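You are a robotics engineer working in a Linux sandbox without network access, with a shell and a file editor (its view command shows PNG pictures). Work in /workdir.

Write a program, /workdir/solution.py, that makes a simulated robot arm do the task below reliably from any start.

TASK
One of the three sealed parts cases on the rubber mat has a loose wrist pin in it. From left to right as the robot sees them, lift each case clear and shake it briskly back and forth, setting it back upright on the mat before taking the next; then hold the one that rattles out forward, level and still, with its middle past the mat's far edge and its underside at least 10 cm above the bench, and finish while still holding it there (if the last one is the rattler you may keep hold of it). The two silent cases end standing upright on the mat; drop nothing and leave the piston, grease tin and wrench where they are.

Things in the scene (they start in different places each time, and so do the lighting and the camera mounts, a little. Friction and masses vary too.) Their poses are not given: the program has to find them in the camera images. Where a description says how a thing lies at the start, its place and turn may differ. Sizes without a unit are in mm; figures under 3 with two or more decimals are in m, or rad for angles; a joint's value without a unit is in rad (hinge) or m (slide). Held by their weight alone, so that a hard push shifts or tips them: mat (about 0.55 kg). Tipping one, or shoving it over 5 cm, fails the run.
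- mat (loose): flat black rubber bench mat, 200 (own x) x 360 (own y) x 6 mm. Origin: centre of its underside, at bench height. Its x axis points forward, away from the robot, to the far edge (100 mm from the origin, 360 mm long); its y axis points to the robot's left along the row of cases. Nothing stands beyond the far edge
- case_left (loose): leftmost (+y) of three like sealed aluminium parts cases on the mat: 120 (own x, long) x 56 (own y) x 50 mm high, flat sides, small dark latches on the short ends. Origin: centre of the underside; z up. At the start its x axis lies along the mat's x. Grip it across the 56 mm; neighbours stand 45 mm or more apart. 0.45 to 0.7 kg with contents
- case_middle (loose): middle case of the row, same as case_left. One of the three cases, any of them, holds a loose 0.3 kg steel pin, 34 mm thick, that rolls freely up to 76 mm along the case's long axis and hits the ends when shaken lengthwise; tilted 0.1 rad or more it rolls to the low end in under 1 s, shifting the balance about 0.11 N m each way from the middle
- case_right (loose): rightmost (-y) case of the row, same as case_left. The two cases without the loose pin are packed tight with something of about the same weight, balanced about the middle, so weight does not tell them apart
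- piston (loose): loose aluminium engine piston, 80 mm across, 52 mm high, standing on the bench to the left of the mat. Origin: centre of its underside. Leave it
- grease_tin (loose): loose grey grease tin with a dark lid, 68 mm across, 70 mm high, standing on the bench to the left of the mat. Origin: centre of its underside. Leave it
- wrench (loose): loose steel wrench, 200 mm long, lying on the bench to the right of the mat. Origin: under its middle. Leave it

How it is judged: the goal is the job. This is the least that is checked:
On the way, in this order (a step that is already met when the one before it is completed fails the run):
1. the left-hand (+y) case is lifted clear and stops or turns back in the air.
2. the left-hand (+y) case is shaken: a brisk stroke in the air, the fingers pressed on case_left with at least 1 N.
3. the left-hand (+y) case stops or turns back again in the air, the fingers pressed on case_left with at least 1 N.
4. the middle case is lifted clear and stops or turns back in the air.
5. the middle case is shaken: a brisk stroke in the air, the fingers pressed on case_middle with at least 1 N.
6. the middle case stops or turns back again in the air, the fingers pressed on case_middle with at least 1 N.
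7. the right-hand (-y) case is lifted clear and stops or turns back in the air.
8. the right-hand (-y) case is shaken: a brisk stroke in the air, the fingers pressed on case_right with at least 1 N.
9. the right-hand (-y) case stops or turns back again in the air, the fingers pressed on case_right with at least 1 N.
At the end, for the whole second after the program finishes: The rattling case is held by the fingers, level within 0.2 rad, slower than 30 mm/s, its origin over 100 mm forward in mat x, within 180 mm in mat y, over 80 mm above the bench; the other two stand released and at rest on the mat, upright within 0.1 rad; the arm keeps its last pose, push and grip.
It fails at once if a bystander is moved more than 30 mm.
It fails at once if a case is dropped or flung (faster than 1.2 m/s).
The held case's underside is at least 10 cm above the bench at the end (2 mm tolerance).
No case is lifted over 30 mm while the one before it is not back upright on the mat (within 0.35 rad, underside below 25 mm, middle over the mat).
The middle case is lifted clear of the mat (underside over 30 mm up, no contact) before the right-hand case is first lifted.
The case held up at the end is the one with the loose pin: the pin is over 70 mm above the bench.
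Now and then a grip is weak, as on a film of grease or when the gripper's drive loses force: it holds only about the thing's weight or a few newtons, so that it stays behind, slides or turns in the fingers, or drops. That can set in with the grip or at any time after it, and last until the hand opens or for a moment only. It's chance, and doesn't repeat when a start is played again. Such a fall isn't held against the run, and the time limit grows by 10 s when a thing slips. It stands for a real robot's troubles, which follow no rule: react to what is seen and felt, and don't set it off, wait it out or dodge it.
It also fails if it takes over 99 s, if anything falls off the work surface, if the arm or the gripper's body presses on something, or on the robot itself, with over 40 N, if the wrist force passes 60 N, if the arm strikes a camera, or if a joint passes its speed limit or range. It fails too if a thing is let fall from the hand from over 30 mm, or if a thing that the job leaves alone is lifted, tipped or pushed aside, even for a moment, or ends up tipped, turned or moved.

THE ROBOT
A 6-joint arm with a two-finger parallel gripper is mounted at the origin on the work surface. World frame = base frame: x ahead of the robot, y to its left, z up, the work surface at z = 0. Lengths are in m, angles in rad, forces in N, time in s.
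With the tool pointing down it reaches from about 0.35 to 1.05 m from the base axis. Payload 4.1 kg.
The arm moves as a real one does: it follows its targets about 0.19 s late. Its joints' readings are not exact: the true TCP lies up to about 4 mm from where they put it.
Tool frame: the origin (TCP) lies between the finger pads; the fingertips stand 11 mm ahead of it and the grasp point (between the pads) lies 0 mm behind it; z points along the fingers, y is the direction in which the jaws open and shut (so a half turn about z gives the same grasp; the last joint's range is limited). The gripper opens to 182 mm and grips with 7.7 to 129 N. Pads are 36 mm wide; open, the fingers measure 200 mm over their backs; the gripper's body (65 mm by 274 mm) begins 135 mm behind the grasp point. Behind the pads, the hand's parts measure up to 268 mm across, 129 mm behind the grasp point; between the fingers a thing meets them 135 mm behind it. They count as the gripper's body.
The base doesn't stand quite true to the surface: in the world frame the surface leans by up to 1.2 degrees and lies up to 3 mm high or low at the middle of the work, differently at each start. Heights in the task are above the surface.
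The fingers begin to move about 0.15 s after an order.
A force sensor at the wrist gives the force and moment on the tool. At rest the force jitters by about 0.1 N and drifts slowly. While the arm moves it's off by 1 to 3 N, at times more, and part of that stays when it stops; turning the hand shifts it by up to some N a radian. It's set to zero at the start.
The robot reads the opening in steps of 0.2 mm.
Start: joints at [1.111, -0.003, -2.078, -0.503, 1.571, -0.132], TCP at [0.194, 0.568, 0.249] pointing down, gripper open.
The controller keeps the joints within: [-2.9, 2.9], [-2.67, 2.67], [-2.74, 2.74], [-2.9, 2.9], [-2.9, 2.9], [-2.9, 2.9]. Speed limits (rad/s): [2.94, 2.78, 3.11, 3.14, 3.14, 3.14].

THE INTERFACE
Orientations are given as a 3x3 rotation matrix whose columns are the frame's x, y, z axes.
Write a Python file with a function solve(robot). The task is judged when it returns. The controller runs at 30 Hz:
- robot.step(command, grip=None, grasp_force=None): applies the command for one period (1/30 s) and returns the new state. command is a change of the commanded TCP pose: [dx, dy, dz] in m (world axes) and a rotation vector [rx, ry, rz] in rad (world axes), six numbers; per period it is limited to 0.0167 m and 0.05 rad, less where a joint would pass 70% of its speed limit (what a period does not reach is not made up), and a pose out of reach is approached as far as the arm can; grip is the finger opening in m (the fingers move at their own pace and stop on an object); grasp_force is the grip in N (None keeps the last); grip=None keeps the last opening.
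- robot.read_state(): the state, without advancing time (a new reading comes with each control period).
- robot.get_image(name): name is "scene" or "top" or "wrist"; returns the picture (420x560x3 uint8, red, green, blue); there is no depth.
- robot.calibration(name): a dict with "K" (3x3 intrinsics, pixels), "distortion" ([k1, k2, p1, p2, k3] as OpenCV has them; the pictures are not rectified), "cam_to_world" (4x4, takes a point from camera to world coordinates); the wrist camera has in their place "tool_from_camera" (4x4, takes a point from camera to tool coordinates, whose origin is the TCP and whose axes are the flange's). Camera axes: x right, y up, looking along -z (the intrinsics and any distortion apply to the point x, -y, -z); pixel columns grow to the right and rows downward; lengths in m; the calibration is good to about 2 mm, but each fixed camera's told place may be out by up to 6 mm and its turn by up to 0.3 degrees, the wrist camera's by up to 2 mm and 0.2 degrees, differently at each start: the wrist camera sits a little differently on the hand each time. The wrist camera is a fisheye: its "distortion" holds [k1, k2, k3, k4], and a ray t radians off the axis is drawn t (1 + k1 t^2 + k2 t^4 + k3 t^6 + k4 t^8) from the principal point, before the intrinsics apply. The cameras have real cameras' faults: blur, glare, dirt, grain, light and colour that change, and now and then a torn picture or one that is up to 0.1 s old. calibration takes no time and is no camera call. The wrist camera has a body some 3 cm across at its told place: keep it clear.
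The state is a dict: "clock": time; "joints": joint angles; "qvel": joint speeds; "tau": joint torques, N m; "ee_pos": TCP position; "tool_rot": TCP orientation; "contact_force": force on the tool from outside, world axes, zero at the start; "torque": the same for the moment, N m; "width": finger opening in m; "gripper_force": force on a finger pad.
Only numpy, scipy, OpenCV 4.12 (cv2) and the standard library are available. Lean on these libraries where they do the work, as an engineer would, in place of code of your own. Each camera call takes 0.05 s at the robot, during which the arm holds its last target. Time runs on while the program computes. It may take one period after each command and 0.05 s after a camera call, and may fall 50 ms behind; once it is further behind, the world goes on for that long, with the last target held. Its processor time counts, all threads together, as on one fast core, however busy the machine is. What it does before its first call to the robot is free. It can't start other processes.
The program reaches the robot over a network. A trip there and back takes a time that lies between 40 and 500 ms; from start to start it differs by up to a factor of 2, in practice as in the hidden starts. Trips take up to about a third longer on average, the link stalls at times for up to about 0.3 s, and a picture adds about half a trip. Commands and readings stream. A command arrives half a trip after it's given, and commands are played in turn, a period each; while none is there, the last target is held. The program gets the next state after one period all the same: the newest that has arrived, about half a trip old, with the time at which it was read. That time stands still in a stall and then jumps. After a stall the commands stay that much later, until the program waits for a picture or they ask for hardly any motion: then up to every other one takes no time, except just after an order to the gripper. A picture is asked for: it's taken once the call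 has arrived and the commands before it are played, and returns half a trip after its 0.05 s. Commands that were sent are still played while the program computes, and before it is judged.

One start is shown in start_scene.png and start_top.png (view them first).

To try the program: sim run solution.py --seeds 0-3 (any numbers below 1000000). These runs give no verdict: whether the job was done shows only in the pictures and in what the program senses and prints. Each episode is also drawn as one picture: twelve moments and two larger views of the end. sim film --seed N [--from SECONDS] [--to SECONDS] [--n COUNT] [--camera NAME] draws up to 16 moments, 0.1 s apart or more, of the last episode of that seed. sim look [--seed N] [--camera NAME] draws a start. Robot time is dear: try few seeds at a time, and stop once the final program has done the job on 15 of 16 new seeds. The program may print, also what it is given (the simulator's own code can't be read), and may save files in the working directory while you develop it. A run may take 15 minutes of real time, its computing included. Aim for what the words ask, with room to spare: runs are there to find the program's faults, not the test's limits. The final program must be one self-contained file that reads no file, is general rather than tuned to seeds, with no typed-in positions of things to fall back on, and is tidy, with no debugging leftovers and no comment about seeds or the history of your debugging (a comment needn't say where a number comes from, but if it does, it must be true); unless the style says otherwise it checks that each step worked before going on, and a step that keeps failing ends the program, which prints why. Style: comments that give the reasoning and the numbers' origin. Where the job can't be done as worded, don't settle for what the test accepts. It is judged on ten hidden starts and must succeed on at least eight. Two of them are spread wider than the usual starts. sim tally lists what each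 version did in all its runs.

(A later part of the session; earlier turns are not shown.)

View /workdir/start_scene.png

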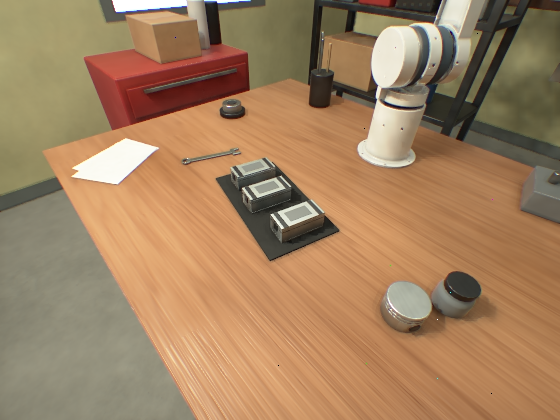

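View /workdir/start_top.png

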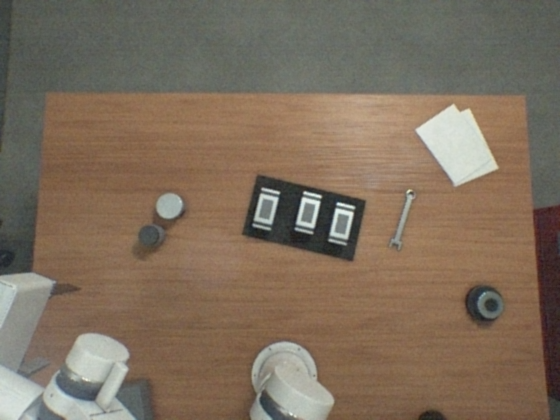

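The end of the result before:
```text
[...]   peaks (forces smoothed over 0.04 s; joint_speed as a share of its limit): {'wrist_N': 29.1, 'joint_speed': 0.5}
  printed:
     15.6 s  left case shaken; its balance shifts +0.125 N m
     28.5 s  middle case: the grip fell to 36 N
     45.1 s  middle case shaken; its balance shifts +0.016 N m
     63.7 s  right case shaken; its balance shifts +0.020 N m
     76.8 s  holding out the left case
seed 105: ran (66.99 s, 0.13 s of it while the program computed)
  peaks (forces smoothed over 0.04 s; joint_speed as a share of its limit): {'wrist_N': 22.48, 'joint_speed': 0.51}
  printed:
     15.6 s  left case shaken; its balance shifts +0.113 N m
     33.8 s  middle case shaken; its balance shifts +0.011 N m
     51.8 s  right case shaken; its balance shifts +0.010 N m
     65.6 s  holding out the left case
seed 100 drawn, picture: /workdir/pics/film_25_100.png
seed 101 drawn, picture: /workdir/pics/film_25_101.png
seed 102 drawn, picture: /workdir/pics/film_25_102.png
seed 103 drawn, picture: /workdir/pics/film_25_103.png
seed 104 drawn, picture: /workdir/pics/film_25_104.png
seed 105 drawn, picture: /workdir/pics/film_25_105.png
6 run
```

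```bash
cd /workdir; cat > ends.py <<'E'
import cv2,sys,numpy as np
out=[]
for f in sys.argv[1:]:
    im=cv2.imread(f); a=cv2.resize(im[450:675,900:1200],(480,360),interpolation=cv2.INTER_CUBIC); b=im[740:1100,700:1100].copy()
    cv2.putText(b,f.split('_')[-1][:-4],(5,25),0,.8,(0,255,255),2); out.append(np.hstack([a,b]))
out+=[out[0]*0]*(len(out)%2); cv2.imwrite('m.png',np.vstack([np.hstack(out[i:i+2]) for i in range(0,len(out),2)]))
E
python3 ends.py pics/film_25_10[0-5].png; sim film --seed 104 --from 26.5 --to 34 --n 16 --camera scene
```

View /workdir/m.png

```text
picture: /workdir/pics/part_0_104.png
```

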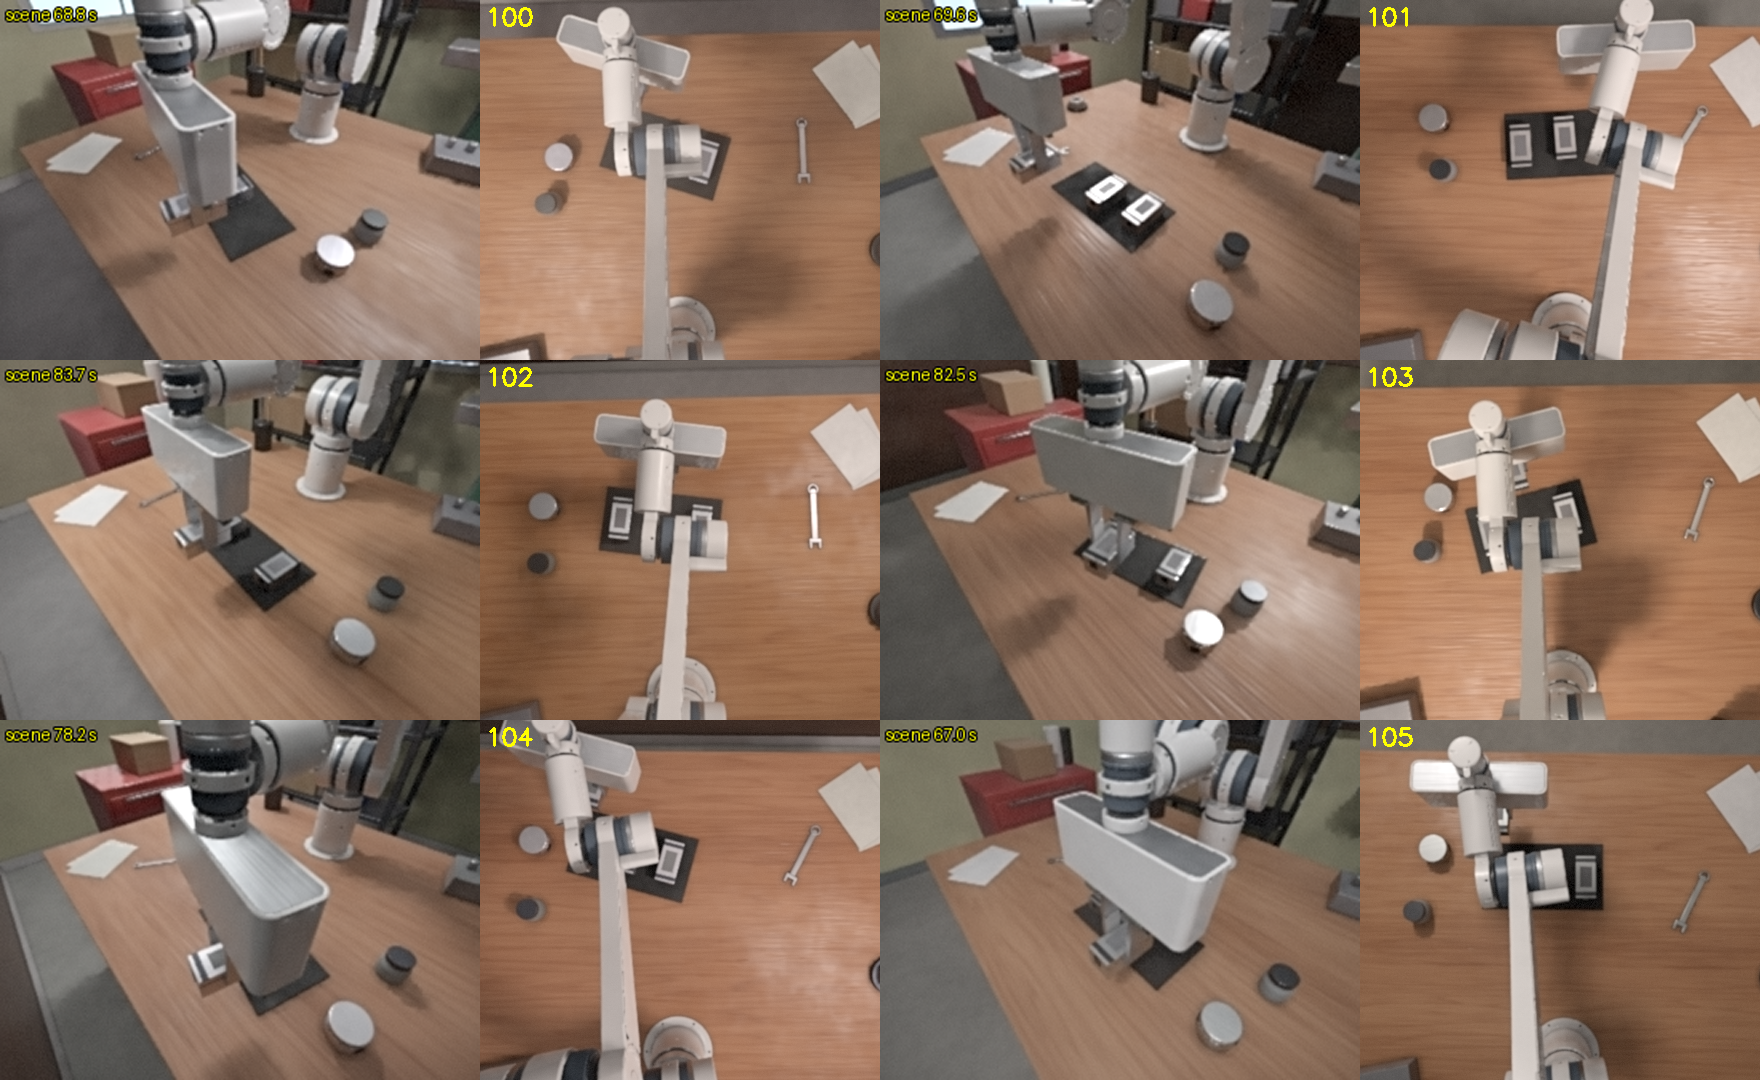

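View /workdir/pics/part_0_104.png

```bash
cd /workdir; sim run solution.py --seeds 106-110 | grep -v drawn
```

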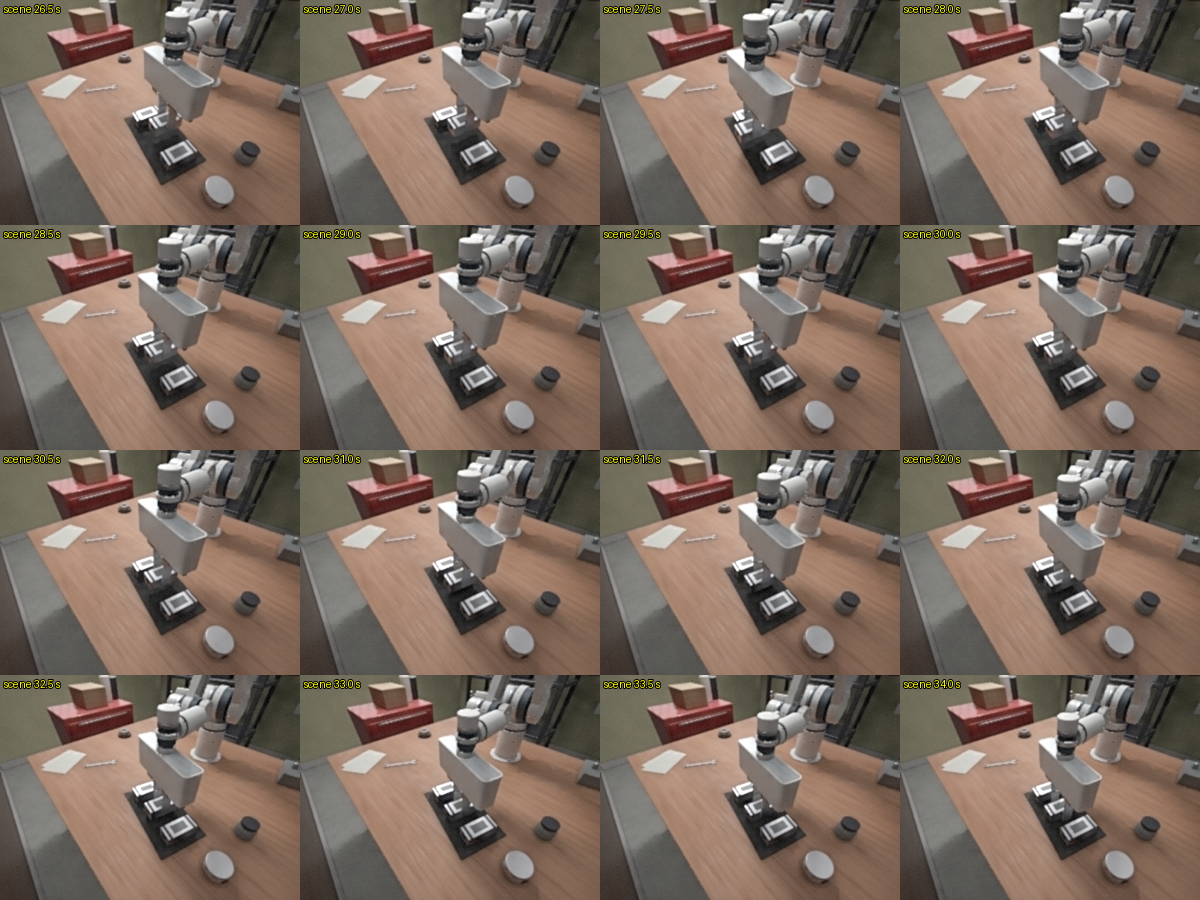

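```text
seed 106: ran (62.67 s, 0.11 s of it while the program computed)
  peaks (forces smoothed over 0.04 s; joint_speed as a share of its limit): {'wrist_N': 27.23, 'joint_speed': 0.51}
  printed:
     17.1 s  left case shaken; its balance shifts -0.003 N m
     37.8 s  middle case shaken; its balance shifts +0.007 N m
     58.0 s  right case shaken; its balance shifts +0.118 N m
     61.2 s  holding out the right case
seed 107: ran (86.91 s, 0.13 s of it while the program computed)
  peaks (forces smoothed over 0.04 s; joint_speed as a share of its limit): {'wrist_N': 24.81, 'joint_speed': 0.44}
  printed:
     11.4 s  left case: the grip fell to 34 N
     29.9 s  left case shaken; its balance shifts +0.016 N m
     50.5 s  middle case shaken; its balance shifts +0.104 N m
     71.1 s  right case shaken; its balance shifts +0.005 N m
     85.4 s  holding out the middle case
seed 108: ran (86.49 s, 0.14 s of it while the program computed)
  peaks (forces smoothed over 0.04 s; joint_speed as a share of its limit): {'wrist_N': 27.8, 'joint_speed': 0.49}
  printed:
      9.4 s  left case: the grip fell to 34 N
     30.3 s  left case shaken; its balance shifts +0.116 N m
     50.0 s  middle case shaken; its balance shifts +0.003 N m
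     70.2 s  right case shaken; its balance shifts +0.014 N m
     85.0 s  holding out the left case
seed 109: ran (58.09 s, 0.13 s of it while the program computed)
  peaks (forces smoothed over 0.04 s; joint_speed as a share of its limit): {'wrist_N': 23.74, 'joint_speed': 0.5}
  printed:
     15.9 s  left case shaken; its balance shifts +0.002 N m
     34.7 s  middle case shaken; its balance shifts +0.004 N m
     53.9 s  right case shaken; its balance shifts +0.111 N m
     56.7 s  holding out the right case
seed 110: ran (73.18 s, 0.11 s of it while the program computed)
  peaks (forces smoothed over 0.04 s; joint_speed as a share of its limit): {'wrist_N': 19.38, 'joint_speed': 0.49}
  printed:
     17.0 s  left case shaken; its balance shifts +0.113 N m
     37.1 s  middle case shaken; its balance shifts +0.001 N m
     57.2 s  right case shaken; its balance shifts +0.014 N m
     71.7 s  holding out the left case
5 run
```

```bash
cd /workdir; sim run solution.py --seeds 111-115 | grep -v drawn; python3 ends.py $(ls pics/film_*_10[6-9].png pics/film_*_11[0-5].png); sim tally | tail -8
```

View /workdir/m.png

```text
seed 111: ran (56.51 s, 0.11 s of it while the program computed)
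  peaks (forces smoothed over 0.04 s; joint_speed as a share of its limit): {'wrist_N': 24.27, 'joint_speed': 0.5}
  printed:
     15.6 s  left case shaken; its balance shifts +0.008 N m
     34.7 s  middle case shaken; its balance shifts +0.016 N m
     52.2 s  right case shaken; its balance shifts +0.121 N m
     55.1 s  holding out the right case
seed 112: ran (72.26 s, 0.12 s of it while the program computed)
  peaks (forces smoothed over 0.04 s; joint_speed as a share of its limit): {'wrist_N': 25.23, 'joint_speed': 0.52}
  printed:
     16.6 s  left case shaken; its balance shifts +0.012 N m
     36.7 s  middle case shaken; its balance shifts +0.123 N m
     57.0 s  right case shaken; its balance shifts +0.001 N m
     70.8 s  holding out the middle case
seed 113: ran (60.95 s, 0.12 s of it while the program computed)
  peaks (forces smoothed over 0.04 s; joint_speed as a share of its limit): {'wrist_N': 22.34, 'joint_speed': 0.44}
  printed:
     16.9 s  left case shaken; its balance shifts +0.005 N m
     36.8 s  middle case shaken; its balance shifts -0.002 N m
     56.5 s  right case shaken; its balance shifts +0.119 N m
     59.5 s  holding out the right case
seed 114: ran (77.28 s, 0.13 s of it while the program computed)
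  peaks (forces smoothed over 0.04 s; joint_speed as a share of its limit): {'wrist_N': 21.21, 'joint_speed': 0.5}
  printed:
     16.5 s  left case shaken; its balance shifts +0.108 N m
     36.2 s  middle case shaken; its balance shifts +0.009 N m
     45.7 s  right case: the grip fell to 27 N
     47.0 s  right case: the grip fell to 0 N
     62.0 s  right case shaken; its balance shifts +0.004 N m
     75.8 s  holding out the left case
seed 115: ran (69.44 s, 0.12 s of it while the program computed)
  peaks (forces smoothed over 0.04 s; joint_speed as a share of its limit): {'wrist_N': 17.1, 'joint_speed': 0.51}
  printed:
     15.9 s  left case shaken; its balance shifts +0.107 N m
     35.0 s  middle case shaken; its balance shifts +0.017 N m
     54.2 s  right case shaken; its balance shifts +0.015 N m
     68.0 s  holding out the left case
5 run
version 6, dev.py: 1 runs, on seeds 5; peak wrist force 22 N, highest fall 4 mm, largest shift of a thing to be left alone 6 mm
version 7, dev.py: 1 runs, on seeds 5; peak wrist force 26 N, highest fall 1 mm, largest shift of a thing to be left alone 34 mm
version 8, dev.py: 1 runs, on seeds 6; peak wrist force 22 N, highest fall 37 mm, largest shift of a thing to be left alone 1 mm
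version 9, dev.py: 1 runs, on seeds 7; peak wrist force 23 N, highest fall 79 mm, largest shift of a thing to be left alone 9 mm
version 10, dev.py: 1 runs, on seeds 10; peak wrist force 1 N, highest fall 0 mm, largest shift of a thing to be left alone 0 mm
version 11, dev2.py: 1 runs, on seeds 10; peak wrist force 72 N, highest fall 41 mm, largest shift of a thing to be left alone 18 mm
version 12, dev2.py: 1 runs, on seeds 10; peak wrist force 19 N, highest fall 26 mm, largest shift of a thing to be left alone 8 mm
version 13, solution.py as it stands: 16 runs, on seeds 100-115; peak wrist force 31 N, highest fall 4 mm, largest shift of a thing to be left alone 6 mm
```

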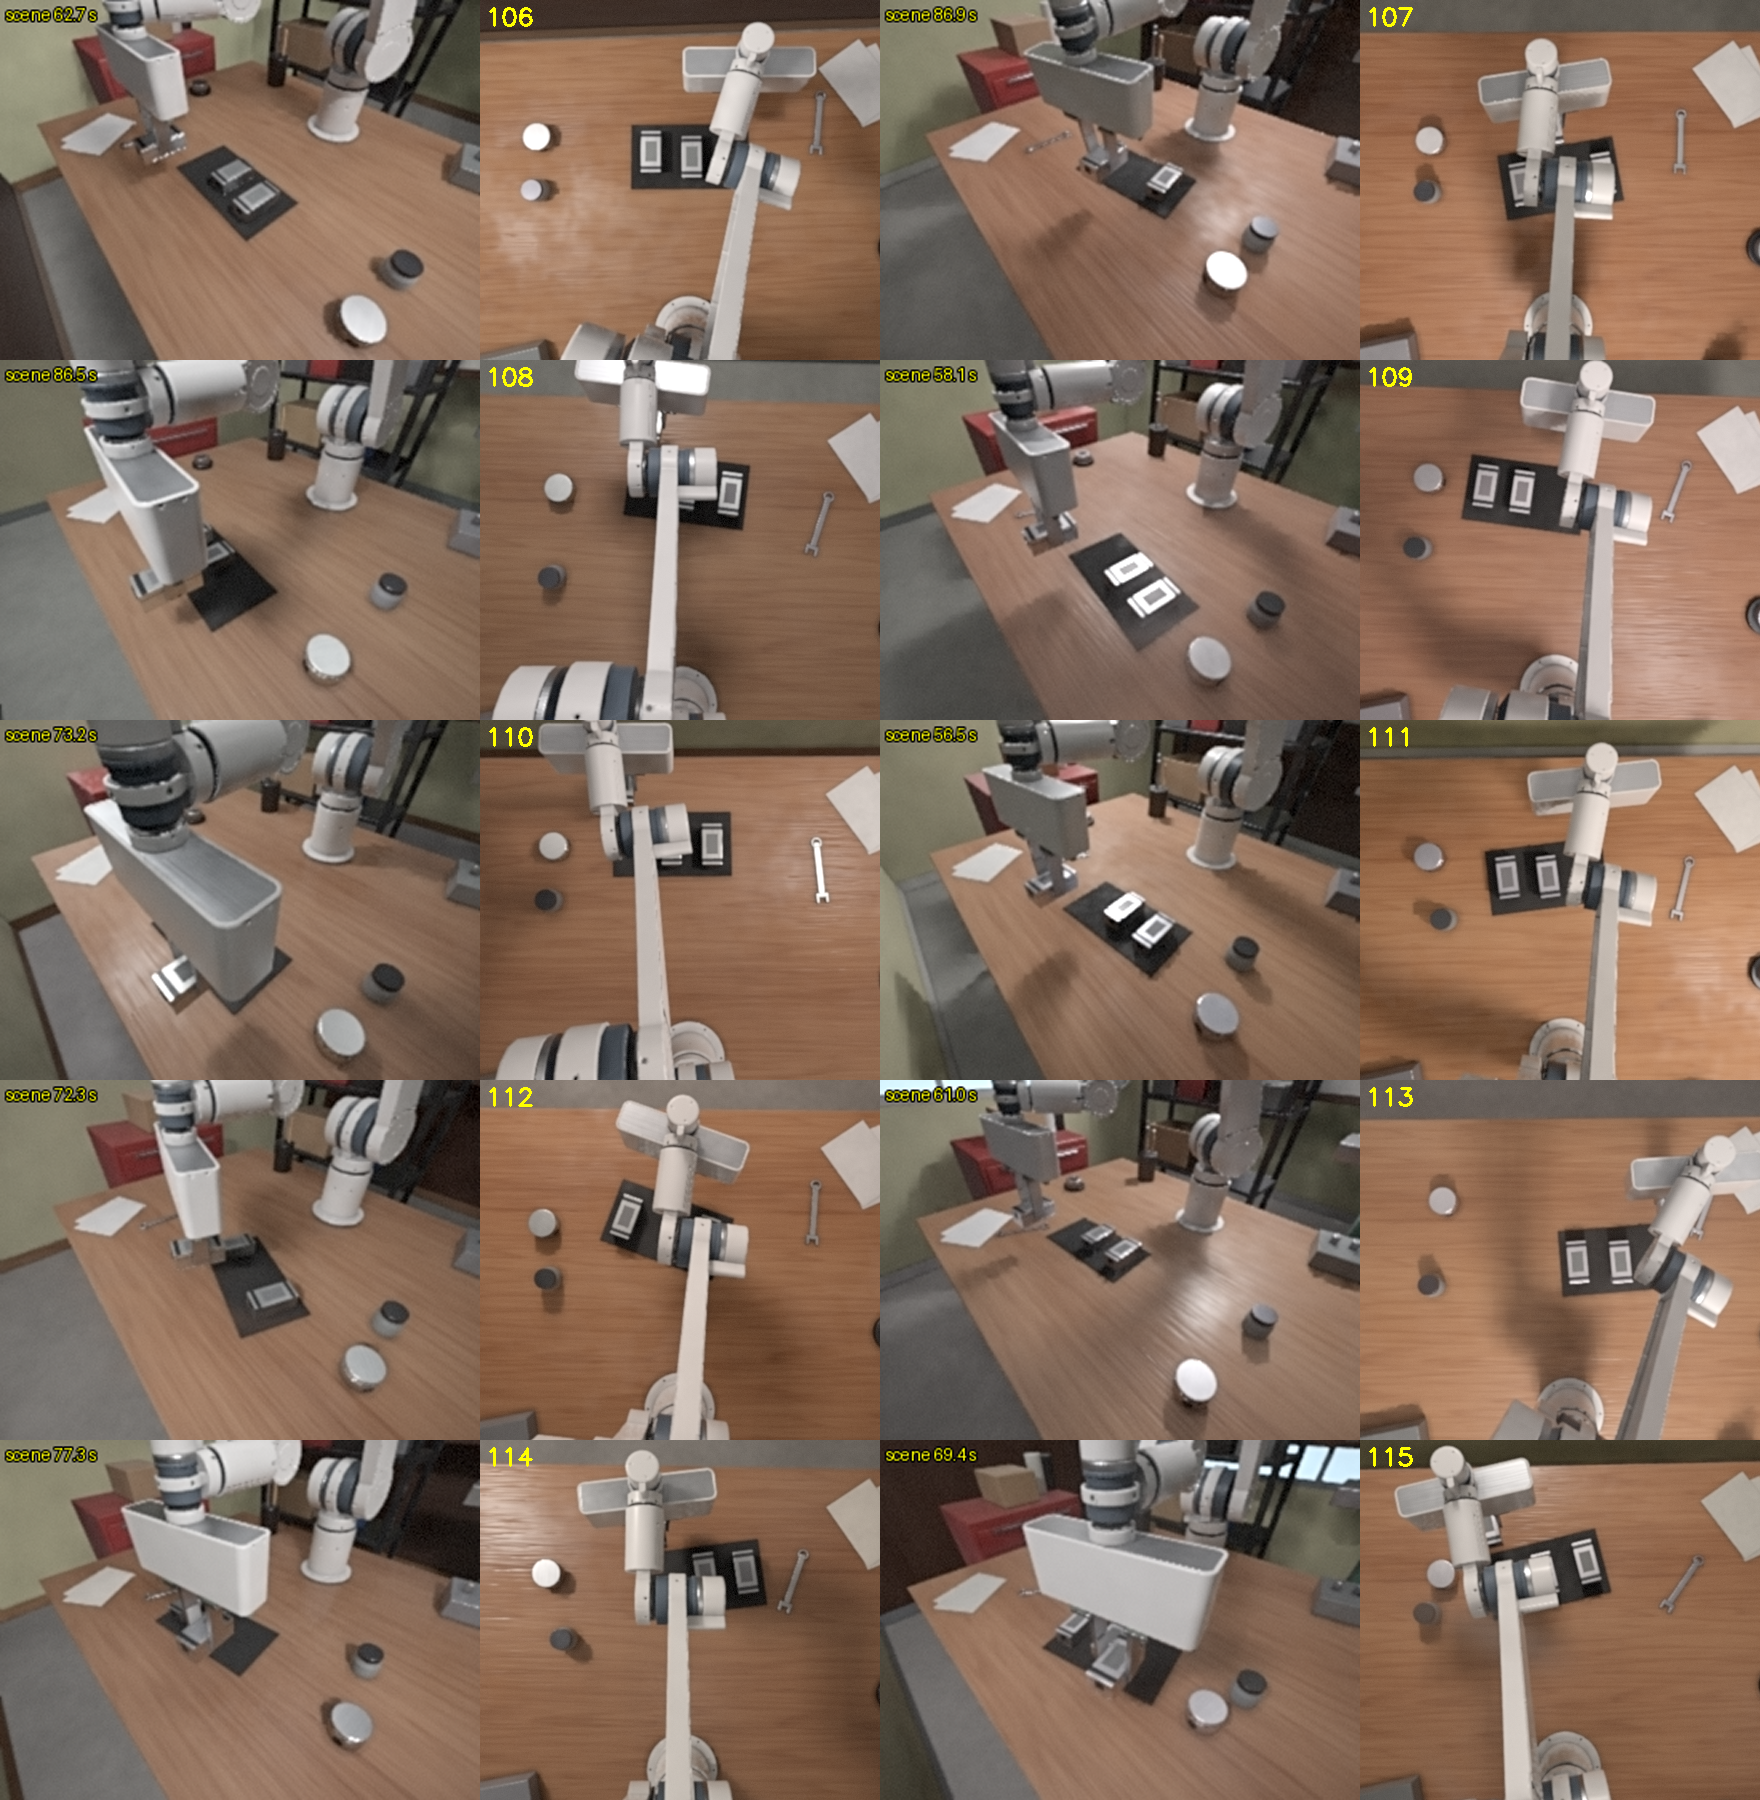

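```bash
cd /workdir; sim tally | head -8; cat > off7.py <<'E'
import pickle,sys,numpy as np,solution as S
np.set_printoptions(precision=1,suppress=True,linewidth=200)
class R:
    def calibration(s,n): return d['cal'][n]
    def get_image(s,n): return s.im
for f in sys.argv[1:]:
  d=pickle.load(open(f,'rb')); r=R(); C={n:S.Camera(r,n) for n in('wrist','top')}; m=None; print(f)
  for n,im,s in d['img']:
    r.im=im; T=np.eye(4);T[:3,:3]=s['tool_rot'];T[:3,3]=s['ee_pos']; v=C[n].look(T)
    if m is None:
        L=v.find_lids((.6,0),.45,np.arange(-.96,1,.08),3)
        if len(L)==3: m=v.find_mat(L); L0=sorted(L,key=lambda l:-l[1,3])
    elif s['width']>.07:
        m2=v.find_mat([m]); L=sorted(v.find_lids(m[:2,3],.2,S.yaw_of(m)+np.arange(-.24,.25,.08),3,.006),key=lambda l:-l[1,3])
        print('%5.1f'%s['clock'],'mat',None if m2 is None else (m2-m)[:2,3]*1e3,'cases',[l[:2,3]*1e3 for l in L])
E
python3 off7.py data/r_14020144.pkl data/r_14176678.pkl data/r_14422765.pkl
```

```text
versions 1-1: 1 runs
version 2, probe2.py: 1 runs, on seeds 1; peak wrist force 27 N, highest fall 2 mm, largest shift of a thing to be left alone 11 mm
version 3, dev.py: 3 runs, on seeds 2-4; peak wrist force 35 N, highest fall 3 mm, largest shift of a thing to be left alone 70 mm
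version 4, dev.py: 6 runs, on seeds 3,5-9; peak wrist force 41 N, highest fall 4 mm, largest shift of a thing to be left alone 3 mm
version 5, dev.py: 1 runs, on seeds 5; peak wrist force 62 N, highest fall 3 mm, largest shift of a thing to be left alone 2 mm
version 6, dev.py: 1 runs, on seeds 5; peak wrist force 22 N, highest fall 4 mm, largest shift of a thing to be left alone 6 mm
version 7, dev.py: 1 runs, on seeds 5; peak wrist force 26 N, highest fall 1 mm, largest shift of a thing to be left alone 34 mm
version 8, dev.py: 1 runs, on seeds 6; peak wrist force 22 N, highest fall 37 mm, largest shift of a thing to be left alone 1 mm
data/r_14020144.pkl
  3.6 mat [2.7 0.9] cases [array([618.7,  56.6]), array([602.6, -53. ]), array([ 595.2, -173. ])]
 13.4 mat [5.7 5.3] cases [array([620.5,  56.8]), array([ 596.8, -173.7])]
 14.7 mat [-22.   6.] cases [array([618.7,  57.3]), array([603. , -52.4]), array([ 594.8, -173.1])]
 26.0 mat [4.9 1. ] cases [array([620.2,  55.4]), array([629.3, -57.8])]
 27.2 mat [2.9 0.4] cases [array([617.8,  57.3]), array([627., -56.]), array([ 594.2, -172.8])]
 37.4 mat [  0.  -13.8] cases [array([618.4,  57.7]), array([627.6, -56.3]), array([ 594.5, -173.9])]
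 39.2 mat [3.9 9.5] cases [array([618.7,  55.6]), array([627.8, -58.4]), array([ 594.5, -175.9])]
 51.0 mat [5.8 1.6] cases [array([654.7,  52.8]), array([ 596.4, -173.4])]
data/r_14176678.pkl
  3.4 mat [1.8 4.2] cases [array([600.6, 141.2]), array([589.6,  14.5]), array([ 554.8, -102.9])]
 20.8 mat [3.6 3.3] cases [array([602.4, 141.7]), array([591. ,  14.2]), array([ 556.1, -102. ])]
 22.2 mat None cases [array([600.9, 142.2]), array([589.1,  14.5])]
 30.2 mat [ 4.8 17.8] cases [array([601.3, 141.4]), array([583.3,  20.2]), array([ 555.1, -102.3])]
 35.2 mat [ 5.2 17. ] cases [array([601.9, 141.1]), array([584. ,  21.1]), array([ 555.5, -102.8])]
 52.9 mat None cases [array([601.1, 142.3]), array([584.1,  22.4])]
 54.2 mat [1.5 1.9] cases [array([600.9, 140.4]), array([583.6,  21.6]), array([ 554.5, -102.2])]
 66.8 mat [1.3 2.6] cases [array([600.5, 141.2]), array([583.7,  21. ]), array([ 554.9, -102.2])]
 84.7 mat [2.1 1.8] cases [array([ 717.7, -130.2])]
data/r_14422765.pkl
  0.0 mat [-0.1 -0.1] cases [array([453.1,  10.5]), array([425.3, -90.9]), array([ 398.8, -210.3])]
  0.0 mat [-0.1 -0.1] cases [array([453. ,  10.4]), array([425.3, -91. ]), array([ 398.8, -209.7])]
  3.7 mat [0.  4.5] cases [array([452.1,  14.7]), array([425.1, -89.3]), array([ 399.9, -208.9])]
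  5.8 mat [2.4 2.5] cases [array([453.9,  14. ]), array([426.7, -89.5]), array([ 401.4, -209.9])]
 23.9 mat [3.  3.3] cases [array([453.1,  20.5]), array([ 402.5, -208.3])]
 25.4 mat [1.4 3.8] cases [array([451.5,  21.4]), array([425.7, -88.1]), array([ 400.4, -208.8])]
 43.2 mat [1.3 2.4] cases [array([451.5,  19.9]), array([432.9, -92.1]), array([ 400.4, -210. ])]
 45.2 mat [ -4.  -12.6] cases [array([448.6,  17.4]), array([429.9, -93.1]), array([ 395.8, -212.2])]
 45.2 mat [ -4.3 -12.8] cases [array([448.9,  16.1]), array([430.5, -93.6]), array([ 395.9, -211.8])]
 45.2 mat [ -4.1 -13.2] cases [array([448.1,  17.9]), array([429.4, -92.5]), array([ 395.5, -211.8])]
 47.7 mat [-0.5  2.4] cases [array([449.9,  14.5]), array([ 399. , -210.8])]
 49.4 mat [0.7 1.4] cases [array([451.2,  19.2]), array([432.7, -93. ]), array([ 400., -211.])]
 68.4 mat [0.7 0.6] cases [array([451. ,  17.9]), array([432.8, -93.1]), array([ 400. , -209.8])]
 70.0 mat [0.9 1.5] cases [array([451.2,  18.9]), array([432.5, -92.9]), array([ 400. , -209.5])]
```

```bash
cd /workdir; rm -rf data __pycache__ m.png p.png p1.png; find . -maxdepth 1 -name '*.py' ! -name solution.py -delete; grep -niE 'dbg|seed|pickle|open\(.*["\x27]' solution.py; ls; sim tally | tail -1
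```

```text
pics
solution.py
start_scene.png
start_top.png
version 13, solution.py as it stands: 16 runs, on seeds 100-115; peak wrist force 31 N, highest fall 4 mm, largest shift of a thing to be left alone 6 mm
```

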